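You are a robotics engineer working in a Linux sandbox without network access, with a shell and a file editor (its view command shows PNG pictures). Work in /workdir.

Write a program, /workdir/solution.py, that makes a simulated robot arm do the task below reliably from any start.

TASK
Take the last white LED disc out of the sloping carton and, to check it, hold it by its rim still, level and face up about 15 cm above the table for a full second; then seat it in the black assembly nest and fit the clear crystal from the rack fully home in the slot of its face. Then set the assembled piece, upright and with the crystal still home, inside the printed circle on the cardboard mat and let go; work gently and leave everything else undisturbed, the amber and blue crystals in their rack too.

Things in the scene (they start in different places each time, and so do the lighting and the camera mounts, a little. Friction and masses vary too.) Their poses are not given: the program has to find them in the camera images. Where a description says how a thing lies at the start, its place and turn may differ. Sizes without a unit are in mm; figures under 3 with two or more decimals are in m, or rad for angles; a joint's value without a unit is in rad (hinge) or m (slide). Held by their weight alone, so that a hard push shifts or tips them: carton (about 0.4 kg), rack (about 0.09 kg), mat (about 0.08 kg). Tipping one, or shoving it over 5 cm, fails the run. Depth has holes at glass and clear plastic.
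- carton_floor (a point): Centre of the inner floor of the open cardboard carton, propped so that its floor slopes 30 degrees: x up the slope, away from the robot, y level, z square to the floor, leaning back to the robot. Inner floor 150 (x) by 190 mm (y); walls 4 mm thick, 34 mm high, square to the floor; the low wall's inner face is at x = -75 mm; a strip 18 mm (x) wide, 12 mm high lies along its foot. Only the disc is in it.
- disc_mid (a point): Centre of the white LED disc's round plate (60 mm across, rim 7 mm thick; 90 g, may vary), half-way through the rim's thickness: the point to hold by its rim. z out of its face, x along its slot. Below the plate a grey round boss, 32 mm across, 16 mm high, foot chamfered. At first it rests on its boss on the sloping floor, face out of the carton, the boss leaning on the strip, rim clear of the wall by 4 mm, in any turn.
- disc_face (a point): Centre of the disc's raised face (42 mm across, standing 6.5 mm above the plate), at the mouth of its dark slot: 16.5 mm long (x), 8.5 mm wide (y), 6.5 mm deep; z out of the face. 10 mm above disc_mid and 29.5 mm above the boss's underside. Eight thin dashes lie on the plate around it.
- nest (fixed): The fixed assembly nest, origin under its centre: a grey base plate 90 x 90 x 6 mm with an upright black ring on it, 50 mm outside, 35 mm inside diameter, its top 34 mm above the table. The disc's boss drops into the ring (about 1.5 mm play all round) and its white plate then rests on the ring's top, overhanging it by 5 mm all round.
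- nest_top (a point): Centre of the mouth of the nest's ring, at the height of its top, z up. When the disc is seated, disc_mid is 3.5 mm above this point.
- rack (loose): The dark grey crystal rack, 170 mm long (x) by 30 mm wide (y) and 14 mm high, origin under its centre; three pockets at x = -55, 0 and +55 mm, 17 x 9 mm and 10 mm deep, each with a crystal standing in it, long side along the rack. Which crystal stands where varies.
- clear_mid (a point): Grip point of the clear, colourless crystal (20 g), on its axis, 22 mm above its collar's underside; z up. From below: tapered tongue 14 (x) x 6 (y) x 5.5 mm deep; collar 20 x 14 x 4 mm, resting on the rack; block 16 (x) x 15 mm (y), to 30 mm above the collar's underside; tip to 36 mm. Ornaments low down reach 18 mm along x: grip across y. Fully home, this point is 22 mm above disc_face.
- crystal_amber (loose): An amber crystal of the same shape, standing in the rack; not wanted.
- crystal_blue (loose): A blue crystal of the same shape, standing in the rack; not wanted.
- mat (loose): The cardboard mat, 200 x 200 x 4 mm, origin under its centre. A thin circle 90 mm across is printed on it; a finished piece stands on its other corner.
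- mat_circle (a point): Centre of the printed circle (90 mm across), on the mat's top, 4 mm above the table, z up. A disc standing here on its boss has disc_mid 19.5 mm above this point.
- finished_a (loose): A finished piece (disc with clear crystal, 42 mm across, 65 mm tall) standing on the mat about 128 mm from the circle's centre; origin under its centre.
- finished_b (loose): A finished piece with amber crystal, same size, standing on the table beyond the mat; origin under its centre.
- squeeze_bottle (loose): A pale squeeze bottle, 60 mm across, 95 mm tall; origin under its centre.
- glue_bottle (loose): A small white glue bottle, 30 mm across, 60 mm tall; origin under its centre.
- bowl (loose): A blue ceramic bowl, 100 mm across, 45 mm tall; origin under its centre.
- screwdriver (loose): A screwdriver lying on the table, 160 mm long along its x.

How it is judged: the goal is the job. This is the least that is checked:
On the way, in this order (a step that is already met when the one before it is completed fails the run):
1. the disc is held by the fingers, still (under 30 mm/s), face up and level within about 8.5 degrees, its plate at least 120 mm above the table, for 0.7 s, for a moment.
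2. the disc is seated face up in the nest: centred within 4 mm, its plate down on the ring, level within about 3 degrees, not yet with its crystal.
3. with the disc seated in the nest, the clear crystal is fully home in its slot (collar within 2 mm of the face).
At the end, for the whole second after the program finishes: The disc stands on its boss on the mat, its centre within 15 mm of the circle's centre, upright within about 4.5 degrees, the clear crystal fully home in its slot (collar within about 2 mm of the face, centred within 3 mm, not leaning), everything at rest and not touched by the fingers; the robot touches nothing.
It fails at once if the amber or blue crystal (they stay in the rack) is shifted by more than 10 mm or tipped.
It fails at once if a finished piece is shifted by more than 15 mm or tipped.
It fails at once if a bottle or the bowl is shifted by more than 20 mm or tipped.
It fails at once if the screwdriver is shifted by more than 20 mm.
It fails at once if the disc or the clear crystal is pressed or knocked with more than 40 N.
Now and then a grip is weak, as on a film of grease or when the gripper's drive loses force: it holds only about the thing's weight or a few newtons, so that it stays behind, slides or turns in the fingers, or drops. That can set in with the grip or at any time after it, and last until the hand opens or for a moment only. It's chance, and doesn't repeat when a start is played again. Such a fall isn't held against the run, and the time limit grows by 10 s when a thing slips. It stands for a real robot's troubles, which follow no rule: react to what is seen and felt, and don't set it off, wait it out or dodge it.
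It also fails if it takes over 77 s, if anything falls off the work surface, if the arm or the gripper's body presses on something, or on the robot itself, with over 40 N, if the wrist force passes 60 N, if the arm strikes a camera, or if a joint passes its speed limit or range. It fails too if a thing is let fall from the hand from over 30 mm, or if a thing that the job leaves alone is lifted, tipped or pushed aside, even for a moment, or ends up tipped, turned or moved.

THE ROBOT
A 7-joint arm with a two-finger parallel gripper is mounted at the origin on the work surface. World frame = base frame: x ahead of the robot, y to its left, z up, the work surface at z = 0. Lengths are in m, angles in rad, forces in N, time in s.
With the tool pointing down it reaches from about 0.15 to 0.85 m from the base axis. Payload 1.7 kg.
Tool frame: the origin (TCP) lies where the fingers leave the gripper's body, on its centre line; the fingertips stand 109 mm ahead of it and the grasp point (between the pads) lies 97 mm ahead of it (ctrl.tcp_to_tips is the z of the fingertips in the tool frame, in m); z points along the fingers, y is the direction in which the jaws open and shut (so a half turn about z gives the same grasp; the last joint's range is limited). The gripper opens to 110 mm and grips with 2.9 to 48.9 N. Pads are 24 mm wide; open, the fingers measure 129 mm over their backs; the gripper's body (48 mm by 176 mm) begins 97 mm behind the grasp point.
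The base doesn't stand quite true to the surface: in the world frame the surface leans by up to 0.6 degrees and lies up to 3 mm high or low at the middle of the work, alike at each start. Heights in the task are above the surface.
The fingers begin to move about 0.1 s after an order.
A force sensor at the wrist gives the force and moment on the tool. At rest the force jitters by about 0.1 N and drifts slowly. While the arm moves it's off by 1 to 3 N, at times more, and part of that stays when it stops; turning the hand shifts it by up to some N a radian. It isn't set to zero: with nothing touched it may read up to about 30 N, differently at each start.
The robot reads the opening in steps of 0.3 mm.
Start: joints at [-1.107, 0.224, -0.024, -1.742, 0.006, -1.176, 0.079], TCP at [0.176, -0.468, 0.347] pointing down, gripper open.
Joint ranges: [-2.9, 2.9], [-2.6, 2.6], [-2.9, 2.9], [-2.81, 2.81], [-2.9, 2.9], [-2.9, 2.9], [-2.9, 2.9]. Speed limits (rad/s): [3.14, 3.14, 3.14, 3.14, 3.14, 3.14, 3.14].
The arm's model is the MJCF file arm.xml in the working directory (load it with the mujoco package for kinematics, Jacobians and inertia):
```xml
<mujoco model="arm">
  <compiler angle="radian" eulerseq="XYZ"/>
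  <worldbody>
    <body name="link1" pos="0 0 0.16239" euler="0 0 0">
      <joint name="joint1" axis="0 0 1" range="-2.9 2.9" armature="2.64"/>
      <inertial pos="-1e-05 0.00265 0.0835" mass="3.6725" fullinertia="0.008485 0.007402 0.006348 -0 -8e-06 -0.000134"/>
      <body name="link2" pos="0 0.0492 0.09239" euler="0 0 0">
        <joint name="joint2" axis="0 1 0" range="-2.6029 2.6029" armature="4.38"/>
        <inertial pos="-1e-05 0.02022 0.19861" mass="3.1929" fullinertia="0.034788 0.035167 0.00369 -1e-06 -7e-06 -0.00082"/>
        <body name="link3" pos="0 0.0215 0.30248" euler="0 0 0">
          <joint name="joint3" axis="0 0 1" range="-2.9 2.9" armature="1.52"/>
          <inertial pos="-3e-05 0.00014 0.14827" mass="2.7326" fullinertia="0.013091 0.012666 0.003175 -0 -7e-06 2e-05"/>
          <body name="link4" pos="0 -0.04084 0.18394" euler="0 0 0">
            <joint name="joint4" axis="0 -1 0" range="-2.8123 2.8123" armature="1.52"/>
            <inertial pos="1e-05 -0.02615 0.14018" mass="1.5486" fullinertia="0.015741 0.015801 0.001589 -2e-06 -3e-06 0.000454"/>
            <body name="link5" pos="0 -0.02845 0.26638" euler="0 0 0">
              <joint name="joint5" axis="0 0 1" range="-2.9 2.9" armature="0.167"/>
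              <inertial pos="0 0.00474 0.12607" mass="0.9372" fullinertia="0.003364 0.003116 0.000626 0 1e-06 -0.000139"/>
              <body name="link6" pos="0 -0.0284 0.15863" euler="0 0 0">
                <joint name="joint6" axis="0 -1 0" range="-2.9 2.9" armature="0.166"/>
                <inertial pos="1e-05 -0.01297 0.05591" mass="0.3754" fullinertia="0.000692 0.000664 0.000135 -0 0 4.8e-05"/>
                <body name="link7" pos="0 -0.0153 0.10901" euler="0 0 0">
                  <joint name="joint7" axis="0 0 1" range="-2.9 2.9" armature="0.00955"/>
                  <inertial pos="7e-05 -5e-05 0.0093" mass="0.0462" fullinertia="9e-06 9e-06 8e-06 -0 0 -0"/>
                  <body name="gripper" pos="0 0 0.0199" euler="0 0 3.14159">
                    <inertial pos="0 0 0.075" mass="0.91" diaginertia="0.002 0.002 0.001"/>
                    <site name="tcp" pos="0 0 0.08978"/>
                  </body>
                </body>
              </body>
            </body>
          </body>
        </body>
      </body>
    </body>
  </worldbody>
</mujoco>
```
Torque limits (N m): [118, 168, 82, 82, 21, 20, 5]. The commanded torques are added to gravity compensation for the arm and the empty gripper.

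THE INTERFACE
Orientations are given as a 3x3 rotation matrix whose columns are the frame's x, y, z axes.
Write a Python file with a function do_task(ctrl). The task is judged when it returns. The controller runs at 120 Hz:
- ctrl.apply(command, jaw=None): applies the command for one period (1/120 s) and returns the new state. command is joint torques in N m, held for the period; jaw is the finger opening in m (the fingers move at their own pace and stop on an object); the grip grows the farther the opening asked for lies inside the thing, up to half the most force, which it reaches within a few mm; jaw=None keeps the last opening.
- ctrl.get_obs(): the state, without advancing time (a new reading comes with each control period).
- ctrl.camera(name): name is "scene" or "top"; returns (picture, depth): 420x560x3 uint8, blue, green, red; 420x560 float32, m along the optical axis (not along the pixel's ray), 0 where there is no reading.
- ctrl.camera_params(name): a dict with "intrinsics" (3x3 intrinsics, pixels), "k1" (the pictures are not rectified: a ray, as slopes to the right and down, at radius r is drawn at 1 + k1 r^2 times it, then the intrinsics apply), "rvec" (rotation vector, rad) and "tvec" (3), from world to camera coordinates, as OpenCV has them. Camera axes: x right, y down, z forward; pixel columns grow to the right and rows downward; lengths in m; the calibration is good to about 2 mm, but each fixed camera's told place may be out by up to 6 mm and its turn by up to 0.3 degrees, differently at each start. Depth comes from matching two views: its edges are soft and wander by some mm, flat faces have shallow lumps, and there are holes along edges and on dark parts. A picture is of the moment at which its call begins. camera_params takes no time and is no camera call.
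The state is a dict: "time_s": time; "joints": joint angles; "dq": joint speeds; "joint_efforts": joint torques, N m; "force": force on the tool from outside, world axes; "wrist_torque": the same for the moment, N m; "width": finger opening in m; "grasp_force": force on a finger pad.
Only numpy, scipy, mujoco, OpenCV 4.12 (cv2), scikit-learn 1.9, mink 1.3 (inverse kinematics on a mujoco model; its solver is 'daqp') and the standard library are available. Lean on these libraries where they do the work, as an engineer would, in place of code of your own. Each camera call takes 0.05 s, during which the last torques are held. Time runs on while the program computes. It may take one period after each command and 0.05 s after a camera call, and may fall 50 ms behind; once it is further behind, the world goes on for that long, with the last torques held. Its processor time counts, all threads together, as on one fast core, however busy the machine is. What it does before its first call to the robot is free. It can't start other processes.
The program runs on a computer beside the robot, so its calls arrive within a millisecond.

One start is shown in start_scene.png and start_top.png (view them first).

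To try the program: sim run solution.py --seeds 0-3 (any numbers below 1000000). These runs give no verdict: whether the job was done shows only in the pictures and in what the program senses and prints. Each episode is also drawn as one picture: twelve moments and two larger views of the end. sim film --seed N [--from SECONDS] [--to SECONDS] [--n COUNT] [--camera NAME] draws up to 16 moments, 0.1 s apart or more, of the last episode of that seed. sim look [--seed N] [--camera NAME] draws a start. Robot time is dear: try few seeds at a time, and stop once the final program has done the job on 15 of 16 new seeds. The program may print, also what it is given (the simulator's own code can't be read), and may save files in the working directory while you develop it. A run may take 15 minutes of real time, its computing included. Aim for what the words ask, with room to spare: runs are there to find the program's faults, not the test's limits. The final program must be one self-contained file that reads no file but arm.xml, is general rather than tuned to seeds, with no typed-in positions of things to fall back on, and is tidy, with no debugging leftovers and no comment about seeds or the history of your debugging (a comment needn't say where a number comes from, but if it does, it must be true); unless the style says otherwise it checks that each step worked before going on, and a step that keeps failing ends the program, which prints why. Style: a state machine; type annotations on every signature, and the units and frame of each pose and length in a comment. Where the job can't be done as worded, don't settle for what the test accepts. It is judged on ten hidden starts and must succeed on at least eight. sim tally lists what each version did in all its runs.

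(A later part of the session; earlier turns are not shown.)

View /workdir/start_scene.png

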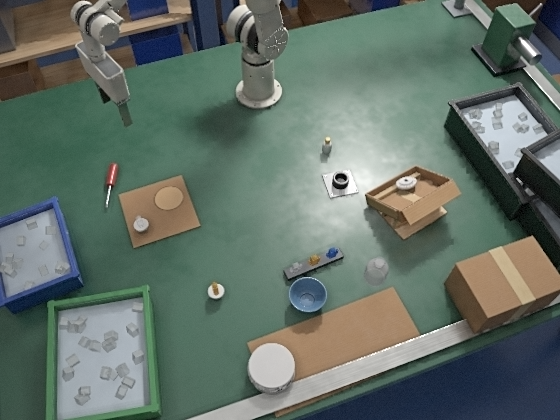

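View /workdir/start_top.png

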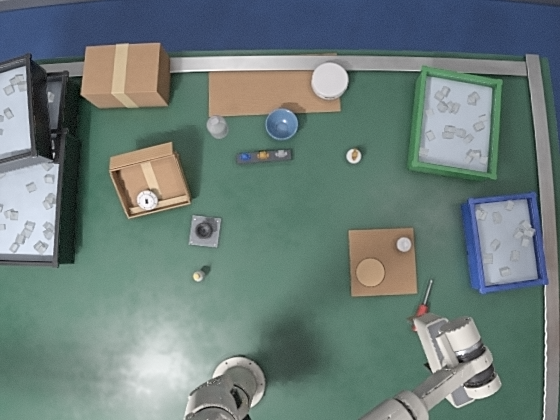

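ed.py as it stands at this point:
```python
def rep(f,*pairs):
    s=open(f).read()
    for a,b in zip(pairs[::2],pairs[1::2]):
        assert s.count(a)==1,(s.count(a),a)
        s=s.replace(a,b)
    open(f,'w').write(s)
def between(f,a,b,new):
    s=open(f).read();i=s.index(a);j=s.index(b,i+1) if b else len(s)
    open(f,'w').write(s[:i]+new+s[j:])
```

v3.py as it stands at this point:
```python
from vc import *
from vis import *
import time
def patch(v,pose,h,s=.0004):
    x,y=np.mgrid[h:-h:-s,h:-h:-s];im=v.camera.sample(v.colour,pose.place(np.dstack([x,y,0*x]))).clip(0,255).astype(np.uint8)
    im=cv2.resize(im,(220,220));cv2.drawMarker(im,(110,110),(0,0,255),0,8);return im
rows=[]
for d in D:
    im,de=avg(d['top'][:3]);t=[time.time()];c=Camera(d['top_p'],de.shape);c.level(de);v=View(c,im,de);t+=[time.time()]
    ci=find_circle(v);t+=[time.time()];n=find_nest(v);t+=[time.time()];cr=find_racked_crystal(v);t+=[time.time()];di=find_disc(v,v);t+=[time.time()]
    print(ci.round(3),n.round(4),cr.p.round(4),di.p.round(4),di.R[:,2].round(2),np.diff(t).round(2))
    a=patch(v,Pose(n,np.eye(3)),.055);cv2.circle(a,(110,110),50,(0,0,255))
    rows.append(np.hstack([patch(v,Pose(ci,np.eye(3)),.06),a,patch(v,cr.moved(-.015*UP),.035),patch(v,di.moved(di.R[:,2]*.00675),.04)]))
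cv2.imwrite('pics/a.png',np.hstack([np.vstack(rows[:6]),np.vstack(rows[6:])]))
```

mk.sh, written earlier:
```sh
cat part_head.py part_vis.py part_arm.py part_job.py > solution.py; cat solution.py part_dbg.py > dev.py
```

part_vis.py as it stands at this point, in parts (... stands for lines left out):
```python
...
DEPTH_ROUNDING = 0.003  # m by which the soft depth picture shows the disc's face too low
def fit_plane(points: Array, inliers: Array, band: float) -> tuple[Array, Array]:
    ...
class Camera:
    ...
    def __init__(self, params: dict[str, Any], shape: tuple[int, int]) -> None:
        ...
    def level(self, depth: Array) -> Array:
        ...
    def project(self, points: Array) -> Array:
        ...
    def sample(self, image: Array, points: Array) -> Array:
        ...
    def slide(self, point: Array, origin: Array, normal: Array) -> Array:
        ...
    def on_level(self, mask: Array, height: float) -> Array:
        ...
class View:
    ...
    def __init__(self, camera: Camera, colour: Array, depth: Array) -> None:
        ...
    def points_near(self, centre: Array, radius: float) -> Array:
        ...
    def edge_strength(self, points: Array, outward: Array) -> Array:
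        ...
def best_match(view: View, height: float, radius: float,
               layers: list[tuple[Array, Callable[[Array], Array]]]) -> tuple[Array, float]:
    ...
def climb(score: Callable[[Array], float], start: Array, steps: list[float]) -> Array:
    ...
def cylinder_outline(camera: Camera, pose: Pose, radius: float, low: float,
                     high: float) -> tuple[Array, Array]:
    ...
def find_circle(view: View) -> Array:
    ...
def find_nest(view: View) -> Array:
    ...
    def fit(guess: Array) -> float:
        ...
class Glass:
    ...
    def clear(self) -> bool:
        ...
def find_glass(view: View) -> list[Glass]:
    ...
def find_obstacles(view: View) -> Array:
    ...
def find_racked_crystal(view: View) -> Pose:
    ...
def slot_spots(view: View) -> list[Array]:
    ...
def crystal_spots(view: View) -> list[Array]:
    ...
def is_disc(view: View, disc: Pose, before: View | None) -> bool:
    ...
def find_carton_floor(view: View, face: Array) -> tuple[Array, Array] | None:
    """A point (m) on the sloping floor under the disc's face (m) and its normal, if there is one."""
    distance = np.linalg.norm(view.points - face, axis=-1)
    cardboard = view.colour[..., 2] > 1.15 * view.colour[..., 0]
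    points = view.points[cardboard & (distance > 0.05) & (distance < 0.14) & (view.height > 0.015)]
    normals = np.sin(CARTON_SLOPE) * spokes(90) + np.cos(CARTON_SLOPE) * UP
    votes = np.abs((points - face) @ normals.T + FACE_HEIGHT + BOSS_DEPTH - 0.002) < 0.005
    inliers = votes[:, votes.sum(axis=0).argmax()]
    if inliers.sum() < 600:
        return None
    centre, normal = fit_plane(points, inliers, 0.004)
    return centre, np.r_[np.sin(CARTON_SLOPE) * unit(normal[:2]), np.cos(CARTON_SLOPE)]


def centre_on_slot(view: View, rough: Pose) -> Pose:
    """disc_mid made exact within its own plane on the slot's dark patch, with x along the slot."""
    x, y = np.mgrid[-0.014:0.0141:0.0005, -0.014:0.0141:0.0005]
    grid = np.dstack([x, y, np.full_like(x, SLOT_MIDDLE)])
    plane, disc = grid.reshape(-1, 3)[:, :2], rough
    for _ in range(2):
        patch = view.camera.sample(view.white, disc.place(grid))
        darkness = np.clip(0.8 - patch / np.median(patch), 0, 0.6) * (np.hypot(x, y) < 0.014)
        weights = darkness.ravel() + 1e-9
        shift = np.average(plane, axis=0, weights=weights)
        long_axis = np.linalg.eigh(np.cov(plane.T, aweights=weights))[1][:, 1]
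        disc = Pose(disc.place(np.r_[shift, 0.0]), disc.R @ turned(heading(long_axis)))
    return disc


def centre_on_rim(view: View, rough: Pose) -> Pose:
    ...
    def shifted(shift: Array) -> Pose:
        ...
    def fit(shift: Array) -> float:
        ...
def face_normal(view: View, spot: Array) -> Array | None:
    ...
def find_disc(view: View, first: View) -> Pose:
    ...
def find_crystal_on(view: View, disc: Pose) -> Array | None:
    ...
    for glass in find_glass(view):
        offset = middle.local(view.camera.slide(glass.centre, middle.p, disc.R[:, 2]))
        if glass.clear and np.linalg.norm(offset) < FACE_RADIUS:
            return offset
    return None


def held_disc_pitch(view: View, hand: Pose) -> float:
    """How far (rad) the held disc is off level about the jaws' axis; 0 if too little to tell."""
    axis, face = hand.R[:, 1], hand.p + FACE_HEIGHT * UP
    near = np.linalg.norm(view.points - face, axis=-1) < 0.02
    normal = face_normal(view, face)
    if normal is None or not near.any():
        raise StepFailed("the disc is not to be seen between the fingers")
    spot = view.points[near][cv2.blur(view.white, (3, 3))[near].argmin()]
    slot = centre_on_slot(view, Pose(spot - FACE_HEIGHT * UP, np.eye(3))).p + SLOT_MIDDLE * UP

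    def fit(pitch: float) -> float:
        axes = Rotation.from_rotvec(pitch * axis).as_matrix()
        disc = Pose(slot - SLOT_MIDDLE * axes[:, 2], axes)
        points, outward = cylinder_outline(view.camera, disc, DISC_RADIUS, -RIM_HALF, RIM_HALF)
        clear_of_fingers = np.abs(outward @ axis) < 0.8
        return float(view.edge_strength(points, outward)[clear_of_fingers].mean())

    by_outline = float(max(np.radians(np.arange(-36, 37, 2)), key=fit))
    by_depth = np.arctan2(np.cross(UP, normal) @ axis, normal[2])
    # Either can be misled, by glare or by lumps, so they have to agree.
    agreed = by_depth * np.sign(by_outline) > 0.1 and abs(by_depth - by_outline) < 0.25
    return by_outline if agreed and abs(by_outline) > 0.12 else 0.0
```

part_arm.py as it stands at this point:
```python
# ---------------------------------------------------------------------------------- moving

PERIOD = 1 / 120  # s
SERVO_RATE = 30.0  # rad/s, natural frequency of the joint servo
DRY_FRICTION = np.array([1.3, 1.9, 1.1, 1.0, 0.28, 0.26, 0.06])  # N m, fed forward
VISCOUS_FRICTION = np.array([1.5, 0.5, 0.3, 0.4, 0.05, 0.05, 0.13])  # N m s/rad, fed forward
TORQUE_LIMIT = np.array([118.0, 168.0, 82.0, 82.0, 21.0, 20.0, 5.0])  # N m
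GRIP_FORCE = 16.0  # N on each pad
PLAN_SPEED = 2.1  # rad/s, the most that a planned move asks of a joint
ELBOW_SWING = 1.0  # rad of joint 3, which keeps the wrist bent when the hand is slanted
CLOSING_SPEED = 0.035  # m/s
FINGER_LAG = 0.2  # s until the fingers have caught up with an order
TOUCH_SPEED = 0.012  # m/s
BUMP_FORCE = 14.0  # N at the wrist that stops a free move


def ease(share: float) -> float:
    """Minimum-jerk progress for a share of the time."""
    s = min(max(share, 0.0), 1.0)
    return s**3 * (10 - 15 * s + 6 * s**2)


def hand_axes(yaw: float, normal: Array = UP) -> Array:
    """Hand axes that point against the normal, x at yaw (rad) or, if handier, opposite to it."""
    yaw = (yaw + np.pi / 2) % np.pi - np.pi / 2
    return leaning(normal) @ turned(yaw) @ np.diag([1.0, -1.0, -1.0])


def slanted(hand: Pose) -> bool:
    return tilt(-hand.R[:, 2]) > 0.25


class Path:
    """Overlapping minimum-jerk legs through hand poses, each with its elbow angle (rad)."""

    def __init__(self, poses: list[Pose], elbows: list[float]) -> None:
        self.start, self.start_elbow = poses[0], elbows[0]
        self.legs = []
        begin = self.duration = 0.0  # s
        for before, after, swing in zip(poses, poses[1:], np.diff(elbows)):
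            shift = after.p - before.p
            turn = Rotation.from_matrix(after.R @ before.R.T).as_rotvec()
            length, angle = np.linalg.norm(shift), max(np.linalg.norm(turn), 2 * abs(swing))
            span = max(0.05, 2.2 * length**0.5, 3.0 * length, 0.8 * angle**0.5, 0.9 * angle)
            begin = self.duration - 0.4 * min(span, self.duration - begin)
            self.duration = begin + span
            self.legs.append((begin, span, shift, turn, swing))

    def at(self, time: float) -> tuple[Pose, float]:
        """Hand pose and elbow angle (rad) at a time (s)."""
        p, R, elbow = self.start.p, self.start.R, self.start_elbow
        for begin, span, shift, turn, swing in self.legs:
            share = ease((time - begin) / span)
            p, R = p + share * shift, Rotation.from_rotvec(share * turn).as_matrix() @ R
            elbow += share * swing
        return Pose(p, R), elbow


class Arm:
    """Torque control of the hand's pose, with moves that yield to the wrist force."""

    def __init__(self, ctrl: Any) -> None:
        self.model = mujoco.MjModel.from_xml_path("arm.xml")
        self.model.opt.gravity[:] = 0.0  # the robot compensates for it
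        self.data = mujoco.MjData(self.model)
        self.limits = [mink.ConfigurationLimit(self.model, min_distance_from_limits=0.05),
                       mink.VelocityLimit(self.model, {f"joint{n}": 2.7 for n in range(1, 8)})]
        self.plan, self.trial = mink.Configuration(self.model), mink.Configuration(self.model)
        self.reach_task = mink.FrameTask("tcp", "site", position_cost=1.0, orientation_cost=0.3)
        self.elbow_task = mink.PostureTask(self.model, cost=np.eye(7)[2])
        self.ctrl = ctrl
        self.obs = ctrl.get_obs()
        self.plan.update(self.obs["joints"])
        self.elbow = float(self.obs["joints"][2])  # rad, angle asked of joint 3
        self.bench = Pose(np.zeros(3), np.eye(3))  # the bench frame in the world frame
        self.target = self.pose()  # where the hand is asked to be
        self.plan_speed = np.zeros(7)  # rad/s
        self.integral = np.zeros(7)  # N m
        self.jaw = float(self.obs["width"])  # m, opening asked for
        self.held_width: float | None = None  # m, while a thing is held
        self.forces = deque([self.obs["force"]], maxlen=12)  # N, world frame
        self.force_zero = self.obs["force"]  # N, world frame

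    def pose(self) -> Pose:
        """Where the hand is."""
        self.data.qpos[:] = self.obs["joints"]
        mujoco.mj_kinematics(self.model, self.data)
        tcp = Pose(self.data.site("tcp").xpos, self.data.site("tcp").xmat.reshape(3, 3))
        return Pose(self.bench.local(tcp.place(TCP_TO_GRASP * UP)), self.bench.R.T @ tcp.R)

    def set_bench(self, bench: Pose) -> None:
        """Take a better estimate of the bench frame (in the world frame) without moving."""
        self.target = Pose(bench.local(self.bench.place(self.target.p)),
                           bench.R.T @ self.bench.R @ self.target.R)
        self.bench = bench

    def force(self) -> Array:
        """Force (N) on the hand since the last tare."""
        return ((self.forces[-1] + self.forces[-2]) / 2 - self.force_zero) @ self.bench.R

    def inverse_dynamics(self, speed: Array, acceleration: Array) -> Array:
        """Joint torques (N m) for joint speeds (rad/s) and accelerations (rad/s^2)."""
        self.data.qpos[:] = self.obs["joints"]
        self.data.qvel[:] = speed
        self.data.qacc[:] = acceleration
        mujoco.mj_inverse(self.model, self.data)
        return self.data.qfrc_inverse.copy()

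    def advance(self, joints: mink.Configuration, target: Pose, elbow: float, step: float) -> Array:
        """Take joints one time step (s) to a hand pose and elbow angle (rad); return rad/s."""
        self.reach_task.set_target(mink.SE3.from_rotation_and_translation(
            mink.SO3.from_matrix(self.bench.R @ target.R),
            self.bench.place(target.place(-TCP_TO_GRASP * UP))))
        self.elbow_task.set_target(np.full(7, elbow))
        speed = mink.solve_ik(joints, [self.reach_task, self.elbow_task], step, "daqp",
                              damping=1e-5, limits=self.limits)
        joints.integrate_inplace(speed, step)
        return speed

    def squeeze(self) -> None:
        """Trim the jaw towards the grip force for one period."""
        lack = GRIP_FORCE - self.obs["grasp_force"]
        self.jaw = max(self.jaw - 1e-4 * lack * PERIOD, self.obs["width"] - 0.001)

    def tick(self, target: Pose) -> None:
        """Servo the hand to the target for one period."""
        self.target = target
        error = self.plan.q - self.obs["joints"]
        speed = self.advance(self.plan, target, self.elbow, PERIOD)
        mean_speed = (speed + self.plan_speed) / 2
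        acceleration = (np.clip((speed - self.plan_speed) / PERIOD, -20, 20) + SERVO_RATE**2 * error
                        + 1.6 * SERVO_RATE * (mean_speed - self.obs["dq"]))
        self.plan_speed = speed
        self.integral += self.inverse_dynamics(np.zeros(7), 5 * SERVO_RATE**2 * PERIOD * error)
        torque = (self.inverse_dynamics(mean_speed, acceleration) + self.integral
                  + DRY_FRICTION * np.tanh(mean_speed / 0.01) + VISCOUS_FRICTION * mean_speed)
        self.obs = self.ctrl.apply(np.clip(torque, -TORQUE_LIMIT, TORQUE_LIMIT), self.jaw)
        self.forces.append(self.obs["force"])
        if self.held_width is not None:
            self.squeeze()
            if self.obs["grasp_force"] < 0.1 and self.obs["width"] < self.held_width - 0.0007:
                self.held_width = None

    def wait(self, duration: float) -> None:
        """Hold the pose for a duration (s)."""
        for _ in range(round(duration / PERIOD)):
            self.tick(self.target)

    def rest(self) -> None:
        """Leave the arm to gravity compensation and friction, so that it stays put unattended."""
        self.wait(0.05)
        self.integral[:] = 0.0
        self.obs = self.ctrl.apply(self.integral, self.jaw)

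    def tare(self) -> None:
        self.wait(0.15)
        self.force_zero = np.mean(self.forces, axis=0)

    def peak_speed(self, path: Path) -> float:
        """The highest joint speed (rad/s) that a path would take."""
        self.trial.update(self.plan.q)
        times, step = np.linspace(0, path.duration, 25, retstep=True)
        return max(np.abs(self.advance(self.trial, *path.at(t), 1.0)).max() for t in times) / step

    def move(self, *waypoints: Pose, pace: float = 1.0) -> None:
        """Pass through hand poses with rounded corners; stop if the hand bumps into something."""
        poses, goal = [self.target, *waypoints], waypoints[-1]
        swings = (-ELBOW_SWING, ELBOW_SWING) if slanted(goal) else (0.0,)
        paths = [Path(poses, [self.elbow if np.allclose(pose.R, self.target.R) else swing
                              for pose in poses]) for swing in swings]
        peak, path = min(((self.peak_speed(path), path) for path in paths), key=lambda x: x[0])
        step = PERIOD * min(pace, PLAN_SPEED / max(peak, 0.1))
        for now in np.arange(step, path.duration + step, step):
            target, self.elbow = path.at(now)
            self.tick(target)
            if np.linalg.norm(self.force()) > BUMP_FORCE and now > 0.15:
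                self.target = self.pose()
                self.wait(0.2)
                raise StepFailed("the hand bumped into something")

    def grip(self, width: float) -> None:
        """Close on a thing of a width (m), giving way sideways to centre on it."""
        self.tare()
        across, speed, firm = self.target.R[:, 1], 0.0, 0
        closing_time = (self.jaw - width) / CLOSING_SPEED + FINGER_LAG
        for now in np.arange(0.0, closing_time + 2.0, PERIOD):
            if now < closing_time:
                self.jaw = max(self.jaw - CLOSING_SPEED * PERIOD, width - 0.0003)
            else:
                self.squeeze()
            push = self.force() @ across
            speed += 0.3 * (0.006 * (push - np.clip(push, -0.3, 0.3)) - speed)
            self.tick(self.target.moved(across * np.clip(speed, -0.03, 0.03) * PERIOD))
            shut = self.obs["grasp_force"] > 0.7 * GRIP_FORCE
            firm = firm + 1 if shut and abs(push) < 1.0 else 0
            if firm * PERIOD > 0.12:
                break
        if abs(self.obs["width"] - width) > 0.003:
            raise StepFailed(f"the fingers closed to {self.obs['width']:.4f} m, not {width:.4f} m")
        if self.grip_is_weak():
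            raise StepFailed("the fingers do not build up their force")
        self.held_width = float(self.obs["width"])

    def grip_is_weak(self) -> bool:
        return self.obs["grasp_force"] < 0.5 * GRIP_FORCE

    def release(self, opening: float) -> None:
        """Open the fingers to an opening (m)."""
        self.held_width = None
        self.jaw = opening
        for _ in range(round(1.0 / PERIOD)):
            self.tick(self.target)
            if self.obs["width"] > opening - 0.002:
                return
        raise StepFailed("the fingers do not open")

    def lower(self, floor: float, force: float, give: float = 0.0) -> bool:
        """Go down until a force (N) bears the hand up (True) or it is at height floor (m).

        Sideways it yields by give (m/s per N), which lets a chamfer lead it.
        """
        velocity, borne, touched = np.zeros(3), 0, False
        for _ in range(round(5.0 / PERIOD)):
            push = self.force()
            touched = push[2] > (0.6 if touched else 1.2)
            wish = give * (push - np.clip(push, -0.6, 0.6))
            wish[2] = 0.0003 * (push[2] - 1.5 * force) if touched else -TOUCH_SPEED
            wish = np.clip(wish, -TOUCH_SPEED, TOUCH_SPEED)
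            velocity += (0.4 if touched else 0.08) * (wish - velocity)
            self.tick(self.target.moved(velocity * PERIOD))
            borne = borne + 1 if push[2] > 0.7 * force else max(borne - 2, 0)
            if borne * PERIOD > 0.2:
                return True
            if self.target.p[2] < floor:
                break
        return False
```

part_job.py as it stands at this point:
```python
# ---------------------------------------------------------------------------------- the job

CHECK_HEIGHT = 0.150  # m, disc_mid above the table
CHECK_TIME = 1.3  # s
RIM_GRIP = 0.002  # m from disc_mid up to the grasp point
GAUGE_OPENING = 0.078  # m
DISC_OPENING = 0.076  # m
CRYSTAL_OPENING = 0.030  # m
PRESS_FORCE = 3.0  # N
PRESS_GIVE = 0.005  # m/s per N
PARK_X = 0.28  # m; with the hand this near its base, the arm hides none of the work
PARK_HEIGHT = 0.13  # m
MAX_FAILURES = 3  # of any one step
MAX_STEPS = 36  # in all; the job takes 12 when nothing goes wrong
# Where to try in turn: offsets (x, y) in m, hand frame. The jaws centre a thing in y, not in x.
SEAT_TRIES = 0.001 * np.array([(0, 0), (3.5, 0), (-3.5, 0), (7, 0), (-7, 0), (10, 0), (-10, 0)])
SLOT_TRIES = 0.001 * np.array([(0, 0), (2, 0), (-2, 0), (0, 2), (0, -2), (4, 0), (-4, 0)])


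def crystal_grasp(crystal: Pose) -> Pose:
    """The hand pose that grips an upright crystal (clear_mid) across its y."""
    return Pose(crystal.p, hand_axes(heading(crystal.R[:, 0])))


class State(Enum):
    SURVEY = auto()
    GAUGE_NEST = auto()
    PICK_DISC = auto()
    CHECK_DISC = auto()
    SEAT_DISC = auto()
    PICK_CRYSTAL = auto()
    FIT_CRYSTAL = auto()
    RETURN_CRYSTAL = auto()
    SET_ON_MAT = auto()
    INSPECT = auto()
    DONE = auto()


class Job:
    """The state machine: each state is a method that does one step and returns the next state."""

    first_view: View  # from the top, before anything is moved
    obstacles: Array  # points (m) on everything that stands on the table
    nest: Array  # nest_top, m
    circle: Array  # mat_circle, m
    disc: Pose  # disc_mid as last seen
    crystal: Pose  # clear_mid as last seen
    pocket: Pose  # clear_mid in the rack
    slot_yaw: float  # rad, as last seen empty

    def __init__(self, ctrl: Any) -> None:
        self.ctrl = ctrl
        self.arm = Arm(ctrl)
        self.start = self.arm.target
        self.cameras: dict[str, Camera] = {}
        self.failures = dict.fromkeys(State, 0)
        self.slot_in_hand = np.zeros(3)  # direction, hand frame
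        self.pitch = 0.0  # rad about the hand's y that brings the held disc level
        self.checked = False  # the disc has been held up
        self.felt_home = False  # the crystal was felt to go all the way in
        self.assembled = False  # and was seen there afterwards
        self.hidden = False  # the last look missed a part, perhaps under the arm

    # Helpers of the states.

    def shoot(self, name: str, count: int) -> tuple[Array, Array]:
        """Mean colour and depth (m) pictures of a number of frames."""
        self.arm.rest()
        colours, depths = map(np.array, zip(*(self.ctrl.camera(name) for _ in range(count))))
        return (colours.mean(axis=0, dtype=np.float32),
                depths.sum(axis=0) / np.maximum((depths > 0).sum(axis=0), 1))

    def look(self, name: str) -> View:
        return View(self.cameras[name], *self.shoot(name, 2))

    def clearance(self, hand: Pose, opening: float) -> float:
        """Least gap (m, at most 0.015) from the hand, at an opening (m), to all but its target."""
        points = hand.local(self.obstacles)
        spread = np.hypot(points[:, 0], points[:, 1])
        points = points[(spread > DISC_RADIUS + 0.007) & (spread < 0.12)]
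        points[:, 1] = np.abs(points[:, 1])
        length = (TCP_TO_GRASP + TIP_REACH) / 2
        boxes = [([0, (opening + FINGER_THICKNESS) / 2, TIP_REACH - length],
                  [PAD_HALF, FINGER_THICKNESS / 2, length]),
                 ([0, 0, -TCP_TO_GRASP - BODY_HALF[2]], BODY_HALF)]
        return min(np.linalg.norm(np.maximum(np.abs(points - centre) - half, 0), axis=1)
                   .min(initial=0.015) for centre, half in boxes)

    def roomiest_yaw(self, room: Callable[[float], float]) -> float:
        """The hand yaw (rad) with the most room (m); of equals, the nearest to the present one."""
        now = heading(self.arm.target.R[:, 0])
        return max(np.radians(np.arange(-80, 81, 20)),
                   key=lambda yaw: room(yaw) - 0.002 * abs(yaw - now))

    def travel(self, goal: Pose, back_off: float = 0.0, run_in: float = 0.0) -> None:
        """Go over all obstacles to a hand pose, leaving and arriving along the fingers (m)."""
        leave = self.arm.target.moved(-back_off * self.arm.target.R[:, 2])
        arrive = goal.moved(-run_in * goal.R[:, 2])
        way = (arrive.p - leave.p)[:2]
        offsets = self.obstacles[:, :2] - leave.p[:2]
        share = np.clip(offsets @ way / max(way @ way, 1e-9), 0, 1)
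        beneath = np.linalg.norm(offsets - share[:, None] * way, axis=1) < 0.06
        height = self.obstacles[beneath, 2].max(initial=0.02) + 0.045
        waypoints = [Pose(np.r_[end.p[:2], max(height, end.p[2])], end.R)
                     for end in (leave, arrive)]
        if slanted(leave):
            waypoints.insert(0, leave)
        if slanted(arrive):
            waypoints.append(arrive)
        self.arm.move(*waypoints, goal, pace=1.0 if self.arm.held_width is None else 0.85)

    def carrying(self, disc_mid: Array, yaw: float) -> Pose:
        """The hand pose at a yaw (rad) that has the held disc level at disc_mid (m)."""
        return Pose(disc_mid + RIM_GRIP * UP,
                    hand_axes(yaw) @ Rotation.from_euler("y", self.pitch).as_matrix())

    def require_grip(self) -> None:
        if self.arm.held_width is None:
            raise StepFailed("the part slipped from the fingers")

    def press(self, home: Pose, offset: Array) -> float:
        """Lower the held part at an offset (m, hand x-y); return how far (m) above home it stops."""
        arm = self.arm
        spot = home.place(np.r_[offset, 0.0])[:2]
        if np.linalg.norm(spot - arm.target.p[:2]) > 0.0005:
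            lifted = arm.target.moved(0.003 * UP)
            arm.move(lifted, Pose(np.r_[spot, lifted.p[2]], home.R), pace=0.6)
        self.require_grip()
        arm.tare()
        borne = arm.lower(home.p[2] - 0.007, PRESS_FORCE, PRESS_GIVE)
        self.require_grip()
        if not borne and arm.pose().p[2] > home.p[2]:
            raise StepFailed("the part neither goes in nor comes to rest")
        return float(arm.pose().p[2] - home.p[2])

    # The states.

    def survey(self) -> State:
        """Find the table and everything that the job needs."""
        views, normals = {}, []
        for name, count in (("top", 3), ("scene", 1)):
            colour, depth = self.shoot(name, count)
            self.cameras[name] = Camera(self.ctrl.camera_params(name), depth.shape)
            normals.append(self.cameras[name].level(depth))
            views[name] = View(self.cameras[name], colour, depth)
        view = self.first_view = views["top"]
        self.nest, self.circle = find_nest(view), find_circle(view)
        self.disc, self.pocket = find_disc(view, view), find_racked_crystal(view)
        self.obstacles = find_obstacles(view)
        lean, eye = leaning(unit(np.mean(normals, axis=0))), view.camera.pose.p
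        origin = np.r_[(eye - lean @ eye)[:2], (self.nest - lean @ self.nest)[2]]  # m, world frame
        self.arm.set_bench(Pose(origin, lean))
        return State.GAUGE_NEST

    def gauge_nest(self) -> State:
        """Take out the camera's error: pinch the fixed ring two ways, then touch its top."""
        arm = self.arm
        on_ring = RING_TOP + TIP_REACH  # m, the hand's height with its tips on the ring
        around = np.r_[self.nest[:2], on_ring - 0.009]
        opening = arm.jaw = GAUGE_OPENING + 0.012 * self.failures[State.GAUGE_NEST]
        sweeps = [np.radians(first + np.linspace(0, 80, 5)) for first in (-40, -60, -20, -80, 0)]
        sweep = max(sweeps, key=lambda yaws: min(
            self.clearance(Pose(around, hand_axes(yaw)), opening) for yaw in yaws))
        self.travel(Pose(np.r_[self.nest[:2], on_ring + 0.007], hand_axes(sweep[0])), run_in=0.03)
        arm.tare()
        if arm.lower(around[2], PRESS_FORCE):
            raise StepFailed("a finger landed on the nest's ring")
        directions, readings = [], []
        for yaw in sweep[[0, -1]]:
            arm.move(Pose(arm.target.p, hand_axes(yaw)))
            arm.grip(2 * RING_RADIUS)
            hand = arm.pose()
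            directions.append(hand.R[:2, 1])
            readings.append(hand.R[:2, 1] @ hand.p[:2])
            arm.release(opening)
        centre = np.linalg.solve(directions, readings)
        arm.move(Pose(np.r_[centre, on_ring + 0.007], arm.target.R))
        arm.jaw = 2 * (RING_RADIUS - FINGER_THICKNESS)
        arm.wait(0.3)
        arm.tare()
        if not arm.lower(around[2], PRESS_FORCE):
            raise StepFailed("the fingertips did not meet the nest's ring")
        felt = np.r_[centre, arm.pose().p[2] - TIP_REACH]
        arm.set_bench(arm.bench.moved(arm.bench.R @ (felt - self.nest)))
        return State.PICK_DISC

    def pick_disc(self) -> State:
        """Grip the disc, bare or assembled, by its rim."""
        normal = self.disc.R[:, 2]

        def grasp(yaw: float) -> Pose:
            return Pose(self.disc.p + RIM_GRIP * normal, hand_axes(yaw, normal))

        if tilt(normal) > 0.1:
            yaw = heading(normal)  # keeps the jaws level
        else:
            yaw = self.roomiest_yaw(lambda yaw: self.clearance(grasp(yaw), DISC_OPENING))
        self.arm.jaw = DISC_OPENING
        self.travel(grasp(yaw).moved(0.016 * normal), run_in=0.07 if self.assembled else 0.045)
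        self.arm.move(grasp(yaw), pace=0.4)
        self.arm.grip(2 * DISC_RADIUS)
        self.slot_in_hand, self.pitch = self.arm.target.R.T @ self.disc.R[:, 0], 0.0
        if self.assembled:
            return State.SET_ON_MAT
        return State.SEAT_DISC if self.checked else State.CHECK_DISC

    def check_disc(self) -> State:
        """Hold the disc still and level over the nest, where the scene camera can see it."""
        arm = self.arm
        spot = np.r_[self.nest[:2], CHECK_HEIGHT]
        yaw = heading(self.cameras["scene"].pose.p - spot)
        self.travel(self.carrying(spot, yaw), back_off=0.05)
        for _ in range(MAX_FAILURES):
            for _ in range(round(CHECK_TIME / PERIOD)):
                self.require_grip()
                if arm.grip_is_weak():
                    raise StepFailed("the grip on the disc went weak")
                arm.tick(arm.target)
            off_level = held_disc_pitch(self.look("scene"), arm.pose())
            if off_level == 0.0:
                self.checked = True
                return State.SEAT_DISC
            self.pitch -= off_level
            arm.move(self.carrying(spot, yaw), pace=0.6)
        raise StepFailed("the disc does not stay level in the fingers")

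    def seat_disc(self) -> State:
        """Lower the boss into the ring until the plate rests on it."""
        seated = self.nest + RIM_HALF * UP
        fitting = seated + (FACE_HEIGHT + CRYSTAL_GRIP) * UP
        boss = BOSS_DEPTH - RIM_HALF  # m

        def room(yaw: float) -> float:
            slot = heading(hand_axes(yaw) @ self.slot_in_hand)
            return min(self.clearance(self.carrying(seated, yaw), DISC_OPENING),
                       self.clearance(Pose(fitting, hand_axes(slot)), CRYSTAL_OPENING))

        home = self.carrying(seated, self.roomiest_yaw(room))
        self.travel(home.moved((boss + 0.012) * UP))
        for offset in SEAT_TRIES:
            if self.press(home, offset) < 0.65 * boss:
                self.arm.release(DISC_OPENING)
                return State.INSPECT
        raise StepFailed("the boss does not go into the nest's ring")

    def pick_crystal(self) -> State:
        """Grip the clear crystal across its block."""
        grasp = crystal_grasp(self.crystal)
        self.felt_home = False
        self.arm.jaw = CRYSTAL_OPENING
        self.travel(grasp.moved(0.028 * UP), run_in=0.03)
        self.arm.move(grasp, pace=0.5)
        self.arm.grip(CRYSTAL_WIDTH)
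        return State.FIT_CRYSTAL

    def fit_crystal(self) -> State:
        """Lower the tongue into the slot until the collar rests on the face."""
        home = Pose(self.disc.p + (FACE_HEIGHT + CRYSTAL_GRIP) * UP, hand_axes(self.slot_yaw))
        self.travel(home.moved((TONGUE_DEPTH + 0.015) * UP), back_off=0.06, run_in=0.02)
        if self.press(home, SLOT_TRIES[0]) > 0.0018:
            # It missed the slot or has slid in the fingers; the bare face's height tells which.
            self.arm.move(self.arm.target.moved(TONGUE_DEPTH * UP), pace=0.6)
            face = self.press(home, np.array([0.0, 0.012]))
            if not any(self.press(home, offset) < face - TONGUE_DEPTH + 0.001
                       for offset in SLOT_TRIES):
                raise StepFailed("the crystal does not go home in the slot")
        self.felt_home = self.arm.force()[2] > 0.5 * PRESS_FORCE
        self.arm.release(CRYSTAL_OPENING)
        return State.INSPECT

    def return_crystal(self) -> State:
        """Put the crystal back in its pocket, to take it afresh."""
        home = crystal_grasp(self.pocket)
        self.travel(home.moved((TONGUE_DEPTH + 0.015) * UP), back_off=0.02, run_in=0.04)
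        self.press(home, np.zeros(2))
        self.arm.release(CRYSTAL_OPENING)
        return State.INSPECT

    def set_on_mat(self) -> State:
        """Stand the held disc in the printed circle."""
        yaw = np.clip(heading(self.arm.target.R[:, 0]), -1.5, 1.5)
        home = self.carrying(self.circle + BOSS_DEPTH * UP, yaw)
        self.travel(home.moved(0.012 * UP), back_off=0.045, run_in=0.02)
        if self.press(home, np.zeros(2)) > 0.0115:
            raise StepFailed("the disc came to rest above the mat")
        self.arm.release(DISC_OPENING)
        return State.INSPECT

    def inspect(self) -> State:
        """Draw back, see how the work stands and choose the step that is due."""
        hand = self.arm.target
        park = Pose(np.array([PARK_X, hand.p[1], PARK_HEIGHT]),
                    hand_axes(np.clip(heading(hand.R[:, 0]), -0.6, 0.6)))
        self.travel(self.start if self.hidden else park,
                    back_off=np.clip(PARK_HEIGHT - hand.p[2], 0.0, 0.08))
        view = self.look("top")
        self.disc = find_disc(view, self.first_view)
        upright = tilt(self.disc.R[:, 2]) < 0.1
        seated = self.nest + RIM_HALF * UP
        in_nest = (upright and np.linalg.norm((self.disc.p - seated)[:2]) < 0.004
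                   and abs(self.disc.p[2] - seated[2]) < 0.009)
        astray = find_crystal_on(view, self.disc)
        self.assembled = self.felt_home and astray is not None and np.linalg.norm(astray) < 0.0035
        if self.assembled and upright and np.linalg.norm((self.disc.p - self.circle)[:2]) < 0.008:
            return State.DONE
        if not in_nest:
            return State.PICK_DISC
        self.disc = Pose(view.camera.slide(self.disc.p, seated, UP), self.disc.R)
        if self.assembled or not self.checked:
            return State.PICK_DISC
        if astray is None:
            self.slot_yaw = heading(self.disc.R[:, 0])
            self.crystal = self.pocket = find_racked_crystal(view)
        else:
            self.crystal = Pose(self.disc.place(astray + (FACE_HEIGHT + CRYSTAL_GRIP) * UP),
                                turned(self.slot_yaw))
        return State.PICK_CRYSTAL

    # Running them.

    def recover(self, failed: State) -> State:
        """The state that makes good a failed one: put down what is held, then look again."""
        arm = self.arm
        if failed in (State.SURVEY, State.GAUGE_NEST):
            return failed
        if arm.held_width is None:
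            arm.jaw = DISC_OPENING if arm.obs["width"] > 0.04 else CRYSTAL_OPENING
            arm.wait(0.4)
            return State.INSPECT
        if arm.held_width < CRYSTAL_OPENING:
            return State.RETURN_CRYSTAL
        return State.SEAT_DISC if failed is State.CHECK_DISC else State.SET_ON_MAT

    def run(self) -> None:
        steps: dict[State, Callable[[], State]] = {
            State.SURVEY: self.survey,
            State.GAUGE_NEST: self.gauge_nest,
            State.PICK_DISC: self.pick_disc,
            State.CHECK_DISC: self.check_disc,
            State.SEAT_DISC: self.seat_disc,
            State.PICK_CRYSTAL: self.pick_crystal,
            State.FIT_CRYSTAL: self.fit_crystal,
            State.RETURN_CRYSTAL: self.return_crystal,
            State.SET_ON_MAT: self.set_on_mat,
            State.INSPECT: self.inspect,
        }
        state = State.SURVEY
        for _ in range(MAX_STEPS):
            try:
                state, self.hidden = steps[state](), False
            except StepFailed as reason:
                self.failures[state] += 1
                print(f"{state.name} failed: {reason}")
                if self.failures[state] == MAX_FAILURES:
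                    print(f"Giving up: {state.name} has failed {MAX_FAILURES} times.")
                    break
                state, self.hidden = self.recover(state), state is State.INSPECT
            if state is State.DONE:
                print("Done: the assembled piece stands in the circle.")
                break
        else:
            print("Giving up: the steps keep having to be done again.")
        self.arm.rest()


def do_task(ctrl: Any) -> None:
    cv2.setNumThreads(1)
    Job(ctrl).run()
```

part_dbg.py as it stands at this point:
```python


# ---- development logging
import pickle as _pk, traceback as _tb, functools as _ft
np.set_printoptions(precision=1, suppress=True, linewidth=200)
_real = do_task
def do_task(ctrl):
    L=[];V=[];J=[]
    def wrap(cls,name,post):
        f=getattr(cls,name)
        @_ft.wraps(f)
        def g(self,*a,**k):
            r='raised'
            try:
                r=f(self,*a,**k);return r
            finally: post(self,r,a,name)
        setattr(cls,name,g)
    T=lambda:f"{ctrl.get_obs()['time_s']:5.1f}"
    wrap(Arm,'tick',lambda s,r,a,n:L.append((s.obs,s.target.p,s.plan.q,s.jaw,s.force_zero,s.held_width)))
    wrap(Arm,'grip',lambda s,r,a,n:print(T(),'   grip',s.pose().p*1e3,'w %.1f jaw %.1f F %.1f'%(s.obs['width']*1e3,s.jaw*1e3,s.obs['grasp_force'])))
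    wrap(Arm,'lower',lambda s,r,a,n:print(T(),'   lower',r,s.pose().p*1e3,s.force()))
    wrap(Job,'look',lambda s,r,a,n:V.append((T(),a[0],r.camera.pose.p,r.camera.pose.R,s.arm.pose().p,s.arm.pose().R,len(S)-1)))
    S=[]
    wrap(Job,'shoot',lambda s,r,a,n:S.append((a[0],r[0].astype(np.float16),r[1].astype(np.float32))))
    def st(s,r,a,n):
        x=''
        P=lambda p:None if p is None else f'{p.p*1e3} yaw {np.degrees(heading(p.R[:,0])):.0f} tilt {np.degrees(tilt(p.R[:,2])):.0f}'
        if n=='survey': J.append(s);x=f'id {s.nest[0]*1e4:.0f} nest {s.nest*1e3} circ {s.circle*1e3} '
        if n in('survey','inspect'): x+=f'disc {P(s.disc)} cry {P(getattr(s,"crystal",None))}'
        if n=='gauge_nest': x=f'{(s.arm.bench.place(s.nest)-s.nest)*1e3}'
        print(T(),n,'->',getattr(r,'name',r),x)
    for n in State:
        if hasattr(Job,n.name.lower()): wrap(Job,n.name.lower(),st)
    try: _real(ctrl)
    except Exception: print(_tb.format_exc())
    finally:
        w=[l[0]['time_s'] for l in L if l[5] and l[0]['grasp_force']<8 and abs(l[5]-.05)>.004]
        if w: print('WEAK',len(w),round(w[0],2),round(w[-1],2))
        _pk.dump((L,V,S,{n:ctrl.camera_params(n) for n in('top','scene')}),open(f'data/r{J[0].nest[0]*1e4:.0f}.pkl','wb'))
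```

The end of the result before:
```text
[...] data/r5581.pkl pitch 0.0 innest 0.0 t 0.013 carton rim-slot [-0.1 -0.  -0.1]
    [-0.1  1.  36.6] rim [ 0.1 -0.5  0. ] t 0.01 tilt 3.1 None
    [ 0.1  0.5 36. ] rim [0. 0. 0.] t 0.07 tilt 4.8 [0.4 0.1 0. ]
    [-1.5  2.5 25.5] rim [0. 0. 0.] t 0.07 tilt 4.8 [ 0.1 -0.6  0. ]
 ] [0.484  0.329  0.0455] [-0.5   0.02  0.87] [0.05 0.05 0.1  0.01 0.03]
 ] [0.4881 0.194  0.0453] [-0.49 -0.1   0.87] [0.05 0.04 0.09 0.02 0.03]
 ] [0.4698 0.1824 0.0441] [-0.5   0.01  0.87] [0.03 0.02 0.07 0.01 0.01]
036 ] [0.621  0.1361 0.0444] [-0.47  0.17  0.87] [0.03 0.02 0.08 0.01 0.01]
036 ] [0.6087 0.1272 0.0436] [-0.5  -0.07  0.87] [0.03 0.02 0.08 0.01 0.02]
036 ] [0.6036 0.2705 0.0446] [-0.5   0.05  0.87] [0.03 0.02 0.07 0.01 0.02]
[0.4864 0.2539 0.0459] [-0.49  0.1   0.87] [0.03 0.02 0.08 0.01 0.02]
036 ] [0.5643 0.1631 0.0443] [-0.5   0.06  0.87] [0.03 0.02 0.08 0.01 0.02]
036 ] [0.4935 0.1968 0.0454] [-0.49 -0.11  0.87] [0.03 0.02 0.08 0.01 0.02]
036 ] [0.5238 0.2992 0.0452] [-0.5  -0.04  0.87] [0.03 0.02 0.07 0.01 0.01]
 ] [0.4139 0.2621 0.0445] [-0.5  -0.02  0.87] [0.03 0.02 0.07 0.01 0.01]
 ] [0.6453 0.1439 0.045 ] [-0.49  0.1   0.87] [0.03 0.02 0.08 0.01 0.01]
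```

```bash
cd /workdir; python - <<'E'
from ed import *
f='part_vis.py'
between(f,'def held_disc_pitch',None,'')
between(f,'    normals = np.sin(CARTON','def centre_on_slot','''    if len(points) < 600:
        return None

    def normal(yaw: float) -> Array:
        return turned(yaw) @ [-np.sin(CARTON_SLOPE), 0.0, np.cos(CARTON_SLOPE)]

    def support(guess: Array) -> float:
        gaps = (points - face) @ normal(guess[0]) + guess[1]
        return float(np.exp(-((gaps / 0.005) ** 2)).sum())

    starts = itertools.product(np.radians(np.arange(-60, 61, 4)), (0.023, 0.027, 0.031))
    best = climb(support, max(map(np.array, starts), key=support), [0.03, 0.002])
    if support(best) < 600:
        return None
    return face - best[1] * normal(best[0]), normal(best[0])


''')
f='part_arm.py'
rep(f,'''        self.force_zero = self.obs["force"]  # N, world frame
''','''        self.force_zero = self.obs["force"]  # N, world frame
        self.first_touch = -np.inf  # m, the hand's height when the last lowering met something
''','''        velocity, borne, touched = np.zeros(3), 0, False
''','''        velocity, borne, touched = np.zeros(3), 0, False
        self.first_touch = -np.inf
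''','''            wish = give *''','''            if push[2] > 0.6 * force:
                self.first_touch = max(self.first_touch, self.target.p[2])
            wish = give *''')
f='part_job.py'
between(f,'        self.pitch = 0.0','        self.checked','        self.gripped_level = False  # the disc lay level when it was last gripped\n')
between(f,'    def carrying','    def require_grip','')
rep(f,'def crystal_grasp','''def rim_grasp(disc_mid: Array, yaw: float, normal: Array = UP) -> Pose:
    """The hand pose at a yaw (rad) that holds the disc at disc_mid (m), facing along normal."""
    return Pose(disc_mid + RIM_GRIP * normal, hand_axes(yaw, normal))


def crystal_grasp''')
between(f,'    def pick_disc','    def seat_disc','''    def pick_disc(self) -> State:
        """Grip the disc, bare or assembled, by its rim."""
        centre, normal = self.disc.p, self.disc.R[:, 2]
        self.gripped_level = tilt(normal) < 0.1
        if self.gripped_level:
            yaw = self.roomiest_yaw(lambda a: self.clearance(rim_grasp(centre, a), DISC_OPENING))
        else:
            yaw = heading(normal)  # keeps the jaws level
        grasp = rim_grasp(centre, yaw, normal)
        self.arm.jaw = DISC_OPENING
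        self.travel(grasp.moved(0.016 * normal), run_in=0.07 if self.assembled else 0.045)
        self.arm.move(grasp, pace=0.5)
        self.arm.grip(2 * DISC_RADIUS)
        self.slot_in_hand = grasp.R.T @ self.disc.R[:, 0]
        if self.assembled:
            return State.SET_ON_MAT
        return State.SEAT_DISC if self.checked else State.CHECK_DISC

    def check_disc(self) -> State:
        """Hold the disc still and level over the nest."""
        arm = self.arm
        spot = np.r_[self.nest[:2], CHECK_HEIGHT]
        self.travel(rim_grasp(spot, self.present_yaw()), back_off=0.05)
        for _ in range(round(CHECK_TIME / PERIOD)):
            arm.tick(arm.target)
            self.require_grip()
            if arm.grip_is_weak():
                raise StepFailed("the grip on the disc went weak")
        self.checked = True
        return State.SEAT_DISC

''')
rep(f,'    def roomiest_yaw','''    def present_yaw(self) -> float:
        """The hand's yaw (rad), kept short of where hand_axes would turn it round."""
        return float(np.clip(heading(self.arm.target.R[:, 0]), -1.5, 1.5))

    def roomiest_yaw''','''        now = heading(self.arm.target.R[:, 0])
''','','abs(yaw - now)','abs(yaw - self.present_yaw())',
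'''        yaw = np.clip(heading(self.arm.target.R[:, 0]), -1.5, 1.5)
        home = self.carrying(self.circle + BOSS_DEPTH * UP, yaw)''','''        home = rim_grasp(self.circle + BOSS_DEPTH * UP, self.present_yaw())''',
'self.clearance(self.carrying(','self.clearance(rim_grasp(','home = self.carrying(','home = rim_grasp(',
'''            if self.press(home, offset) < 0.65 * boss:
''','''            short = self.press(home, offset)
            if self.arm.first_touch > home.p[2] + 0.0025 and not self.gripped_level:
                self.checked = False  # it may have turned in the fingers: hold it up again
            if short < 0.65 * boss:
''','np.clip(heading(hand.R[:, 0]), -0.6, 0.6)','np.clip(self.present_yaw(), -0.6, 0.6)')
rep('part_dbg.py',"s.pose().p*1e3,s.force()))","s.pose().p*1e3,s.force(),'first %.1f'%(s.first_touch*1e3)))",
"    try: _real(ctrl)","    try: _real(inject(ctrl) if 'inject' in globals() else ctrl)")
E
cat > part_inj.py <<'E'

def inject(ctrl):
    st={'t':None}
    def before(name,fn):
        f=getattr(Job,name);n=[0]
        def g(s):
            n[0]+=1;fn(s,n[0]);return f(s)
        setattr(Job,name,g)
    class P:
        get_obs=staticmethod(ctrl.get_obs);camera=staticmethod(ctrl.camera);camera_params=staticmethod(ctrl.camera_params)
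        def apply(s,t,j):
            if st['t'] and 0<ctrl.get_obs()['time_s']-st['t']<.3: j=st['w']+.002
            return ctrl.apply(t,j)
    for name,x in FAULTS:
        if name=='pick_disc':
            def fn(s,n,x=x):
                if n==1: s.disc=s.disc.moved(x*hand_axes(heading(s.disc.R[:,2]),s.disc.R[:,2])[:,0])
        elif name=='pick_crystal':
            def fn(s,n,x=x):
                if n==1: s.crystal=s.crystal.moved(s.crystal.R@x)
        else:
            def fn(s,n,x=x):
                if n==1: st.update(t=s.arm.obs['time_s']+x,w=s.arm.obs['width'])
        before(name,fn)
    return P()
E
cat > inj.sh <<'E'
(cat dev.py part_inj.py; echo "FAULTS=$2") > dev_inj.py; sim run dev_inj.py --seeds $1
E
sh mk.sh; cat part_head.py part_vis.py > vis.py; python v3.py | cut -c70-
sh inj.sh 7 "[('pick_disc',.005),('pick_crystal',[.0035,0,.004])]"; sh inj.sh 8 "[('check_disc',1.5),('set_on_mat',1.0)]";  sh inj.sh 9 "[('check_disc',3.3),('fit_crystal',0.)]"
```

```text
 ] [0.484  0.3289 0.0457] [-0.5   0.02  0.87] [0.04 0.04 0.07 0.01 0.02]
 ] [0.488  0.1939 0.0455] [-0.49 -0.11  0.87] [0.03 0.02 0.06 0.01 0.02]
 ] [0.4698 0.1823 0.0444] [-0.5   0.01  0.87] [0.02 0.02 0.06 0.01 0.01]
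036 ] [0.6209 0.1361 0.0447] [-0.47  0.17  0.87] [0.02 0.01 0.05 0.01 0.01]
036 ] [0.6082 0.1261 0.0468] [-0.5  -0.02  0.87] [0.02 0.02 0.06 0.01 0.02]
036 ] [0.6036 0.2704 0.0448] [-0.5   0.05  0.87] [0.02 0.02 0.06 0.01 0.01]
[0.4864 0.2539 0.0461] [-0.49  0.1   0.87] [0.02 0.02 0.06 0.01 0.01]
036 ] [0.5643 0.163  0.0445] [-0.5   0.06  0.87] [0.02 0.02 0.06 0.01 0.02]
036 ] [0.4935 0.1968 0.0456] [-0.49 -0.11  0.87] [0.02 0.02 0.06 0.01 0.01]
036 ] [0.5238 0.2991 0.0455] [-0.5  -0.05  0.87] [0.02 0.02 0.06 0.01 0.01]
 ] [0.4139 0.262  0.0448] [-0.5  -0.02  0.87] [0.02 0.02 0.06 0.01 0.01]
 ] [0.6453 0.1438 0.0451] [-0.49  0.1   0.87] [0.02 0.02 0.06 0.01 0.01]
seed 7: ran (58.27 s, 0.6 s of it while the program computed)
  peaks (forces smoothed over 0.04 s; joint_speed as a share of its limit): {'wrist_N': 7.75, 'joint_speed': 0.66}
  printed:
      0.6 survey -> GAUGE_NEST id 4069 nest [406.9  68.7  34. ] circ [ 398. -194.    4.] disc [486.6 253.9  46.3] yaw 12 tilt 30 cry None
      4.5    lower False [406.9  68.8  36.6] [ 0.2  0.1 -0.5] first -inf
      5.8    grip [410.5  72.8  36.6] w 50.1 jaw 49.7 F 17.1
      9.3    grip [413.6  69.4  36.7] w 49.2 jaw 48.9 F 12.9
     11.0    lower True [414.1  69.9  49.7] [-1.6  0.4  7.6] first 49.7
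     11.0 gauge_nest -> PICK_DISC [ 7.1 11.4  4. ]
     15.6    grip [489.9 253.   50.5] w 59.6 jaw 59.2 F 12.6
     15.6 pick_disc -> CHECK_DISC 
     19.7 check_disc -> SEAT_DISC 
     22.0    lower True [407.1  68.8  56. ] [ 0.9 -0.4  3.2] first 56.1
     24.4    lower True [410.3  67.4  40.4] [-0.4 -0.7  6. ] first 40.3
     24.6 seat_disc -> INSPECT 
     26.0 inspect -> PICK_DISC disc [406.3  69.3  37.5] yaw -2 tilt 0 cry None
     29.1    grip [406.2  69.3  39.5] w 59.6 jaw 59.2 F 12.6
     29.1 pick_disc -> CHECK_DISC 
     31.4 check_disc -> SEAT_DISC 
     35.1    lower True [407.1  68.8  39.5] [-0.6 -0.3  5.5] first 39.4
     35.4 seat_disc -> INSPECT 
     36.7 inspect -> PICK_CRYSTAL disc [407.5  69.2  37.5] yaw -2 tilt 0 cry [517.4  32.3  36. ] yaw -74 tilt 0
     39.9    grip [518.3  29.   40. ] w 14.9 jaw 14.6 F 13.4
     39.9 pick_crystal -> FIT_CRYSTAL 
     43.6    lower True [407.5  69.2  73.4] [-0.4 -0.6  4.9] first 73.3
     45.2    lower True [407.1  57.3  78.8] [-0.7 -0.2  5.8] first 78.8
     46.8    lower True [407.4  69.2  73.4] [-0.5 -0.1  5.2] first 73.3
     47.1 fit_crystal -> INSPECT 
     48.5 inspect -> PICK_DISC disc [406.8  69.3  37.5] yaw 0 tilt 0 cry [518.4  29.   40. ] yaw -74 tilt 0
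     51.6    grip [406.7  69.4  39.5] w 59.6 jaw 59.2 F 12.6
     51.6 pick_disc -> SET_ON_MAT 
     55.1    lower True [ 398.  -194.    25.5] [-0.6  0.4  6.2] first 25.4
     55.3 set_on_mat -> INSPECT 
     56.7 inspect -> DONE disc [ 399.  -193.7   25.7] yaw 0 tilt 0 cry [518.4  29.   40. ] yaw -74 tilt 0
    Done: the assembled piece stands in the circle.
seed 7 drawn, picture: /workdir/pics/film_23_7.png
1 run
seed 8: ran (38.35 s, 0.32 s of it while the program computed)
  peaks (forces smoothed over 0.04 s; joint_speed as a share of its limit): {'wrist_N': 29.7, 'joint_speed': 0.68}
  printed:
      0.5 survey -> GAUGE_NEST id 4077 nest [ 407.7 -113.4   34. ] circ [ 462. -362.    4.] disc [493.6 196.7  45.1] yaw 3 tilt 30 cry None
      4.1    lower False [ 407.7 -113.3   36.7] [-0.2  0.2 -0.1] first -inf
      5.4    grip [ 409.  -111.8   36.7] w 50.1 jaw 49.7 F 14.5
      9.0    grip [ 405.1 -107.7   36.7] w 49.2 jaw 48.7 F 13.0
     10.8    lower True [ 404.6 -108.2   48.1] [-0.2  0.9  7.7] first 48.1
     10.8 gauge_nest -> PICK_DISC [ 0.5 12.4  2.5]
     15.4    grip [492.7 196.4  46.9] w 59.6 jaw 59.2 F 12.6
     15.4 pick_disc -> CHECK_DISC 
     18.3 check_disc -> raised 
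    CHECK_DISC failed: the grip on the disc went weak
     19.1 seat_disc -> raised 
    SEAT_DISC failed: the part slipped from the fingers
     20.9 inspect -> PICK_DISC disc [472.2   5.    8.1] yaw -97 tilt 19 cry None
     23.7 pick_disc -> raised 
    PICK_DISC failed: the hand bumped into something
     26.8 inspect -> PICK_DISC disc [473.    3.8   9.8] yaw -82 tilt 19 cry None
     29.7 pick_disc -> raised 
    PICK_DISC failed: the hand bumped into something
     33.8 inspect -> PICK_DISC disc [473.    4.1  10.3] yaw -82 tilt 19 cry None
     36.9 pick_disc -> raised 
    PICK_DISC failed: the hand bumped into something
    Giving up: PICK_DISC has failed 3 times.
    WEAK 190 17.06 18.63
seed 8 drawn, picture: /workdir/pics/film_24_8.png
1 run
seed 9: ran (41.31 s, 0.57 s of it while the program computed)
  peaks (forces smoothed over 0.04 s; joint_speed as a share of its limit): {'wrist_N': 9.27, 'joint_speed': 0.66}
  printed:
      0.5 survey -> GAUGE_NEST id 4170 nest [ 417.  -138.2   34. ] circ [ 458. -286.    4.] disc [523.9 299.3  45.7] yaw 36 tilt 30 cry None
      4.0    lower False [ 417.  -138.2   36.6] [ 0.5 -0.  -0.2] first -inf
      6.2    grip [ 410.6 -145.7   36.6] w 48.9 jaw 48.6 F 12.9
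      9.6    grip [ 408.6 -143.6   36.6] w 49.5 jaw 49.2 F 12.6
     11.3    lower True [ 408.3 -143.9   47.9] [-1.   0.7  7.4] first 48.0
     11.3 gauge_nest -> PICK_DISC [-4.9  6.6  2.2]
     16.0    grip [522.9 299.1  47.5] w 59.6 jaw 59.2 F 12.6
     16.0 pick_disc -> CHECK_DISC 
     19.4 check_disc -> raised 
    CHECK_DISC failed: the grip on the disc went weak
     23.4    lower False [ 417.  -138.2   32.4] [-0.2  0.3  0. ] first -inf
     23.4 seat_disc -> raised 
    SEAT_DISC failed: the part slipped from the fingers
     25.3 inspect -> raised disc [523.9 299.3  45.7] yaw 36 tilt 30 cry None
    INSPECT failed: the disc is not to be seen with its face up
     27.6 inspect -> raised disc [523.9 299.3  45.7] yaw 36 tilt 30 cry None
    INSPECT failed: the disc is not to be seen with its face up
     28.3 inspect -> PICK_DISC disc [ 528.6 -116.    10.7] yaw -44 tilt 0 cry None
     32.4    grip [ 528.6 -115.9   12.6] w 59.6 jaw 59.2 F 12.6
     32.4 pick_disc -> CHECK_DISC 
     35.1 check_disc -> SEAT_DISC 
     38.1    lower True [ 417.  -138.2   46.8] [-0.4  0.3  6.2] first 46.8
     38.4 seat_disc -> INSPECT 
     39.8 inspect -> raised disc [ 528.6 -116.    10.7] yaw -44 tilt 0 cry None
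    INSPECT failed: the disc is not to be seen with its face up
    Giving up: INSPECT has failed 3 times.
    WEAK 190 19.41 20.98
seed 9 drawn, picture: /workdir/pics/film_25_9.png
1 run
```

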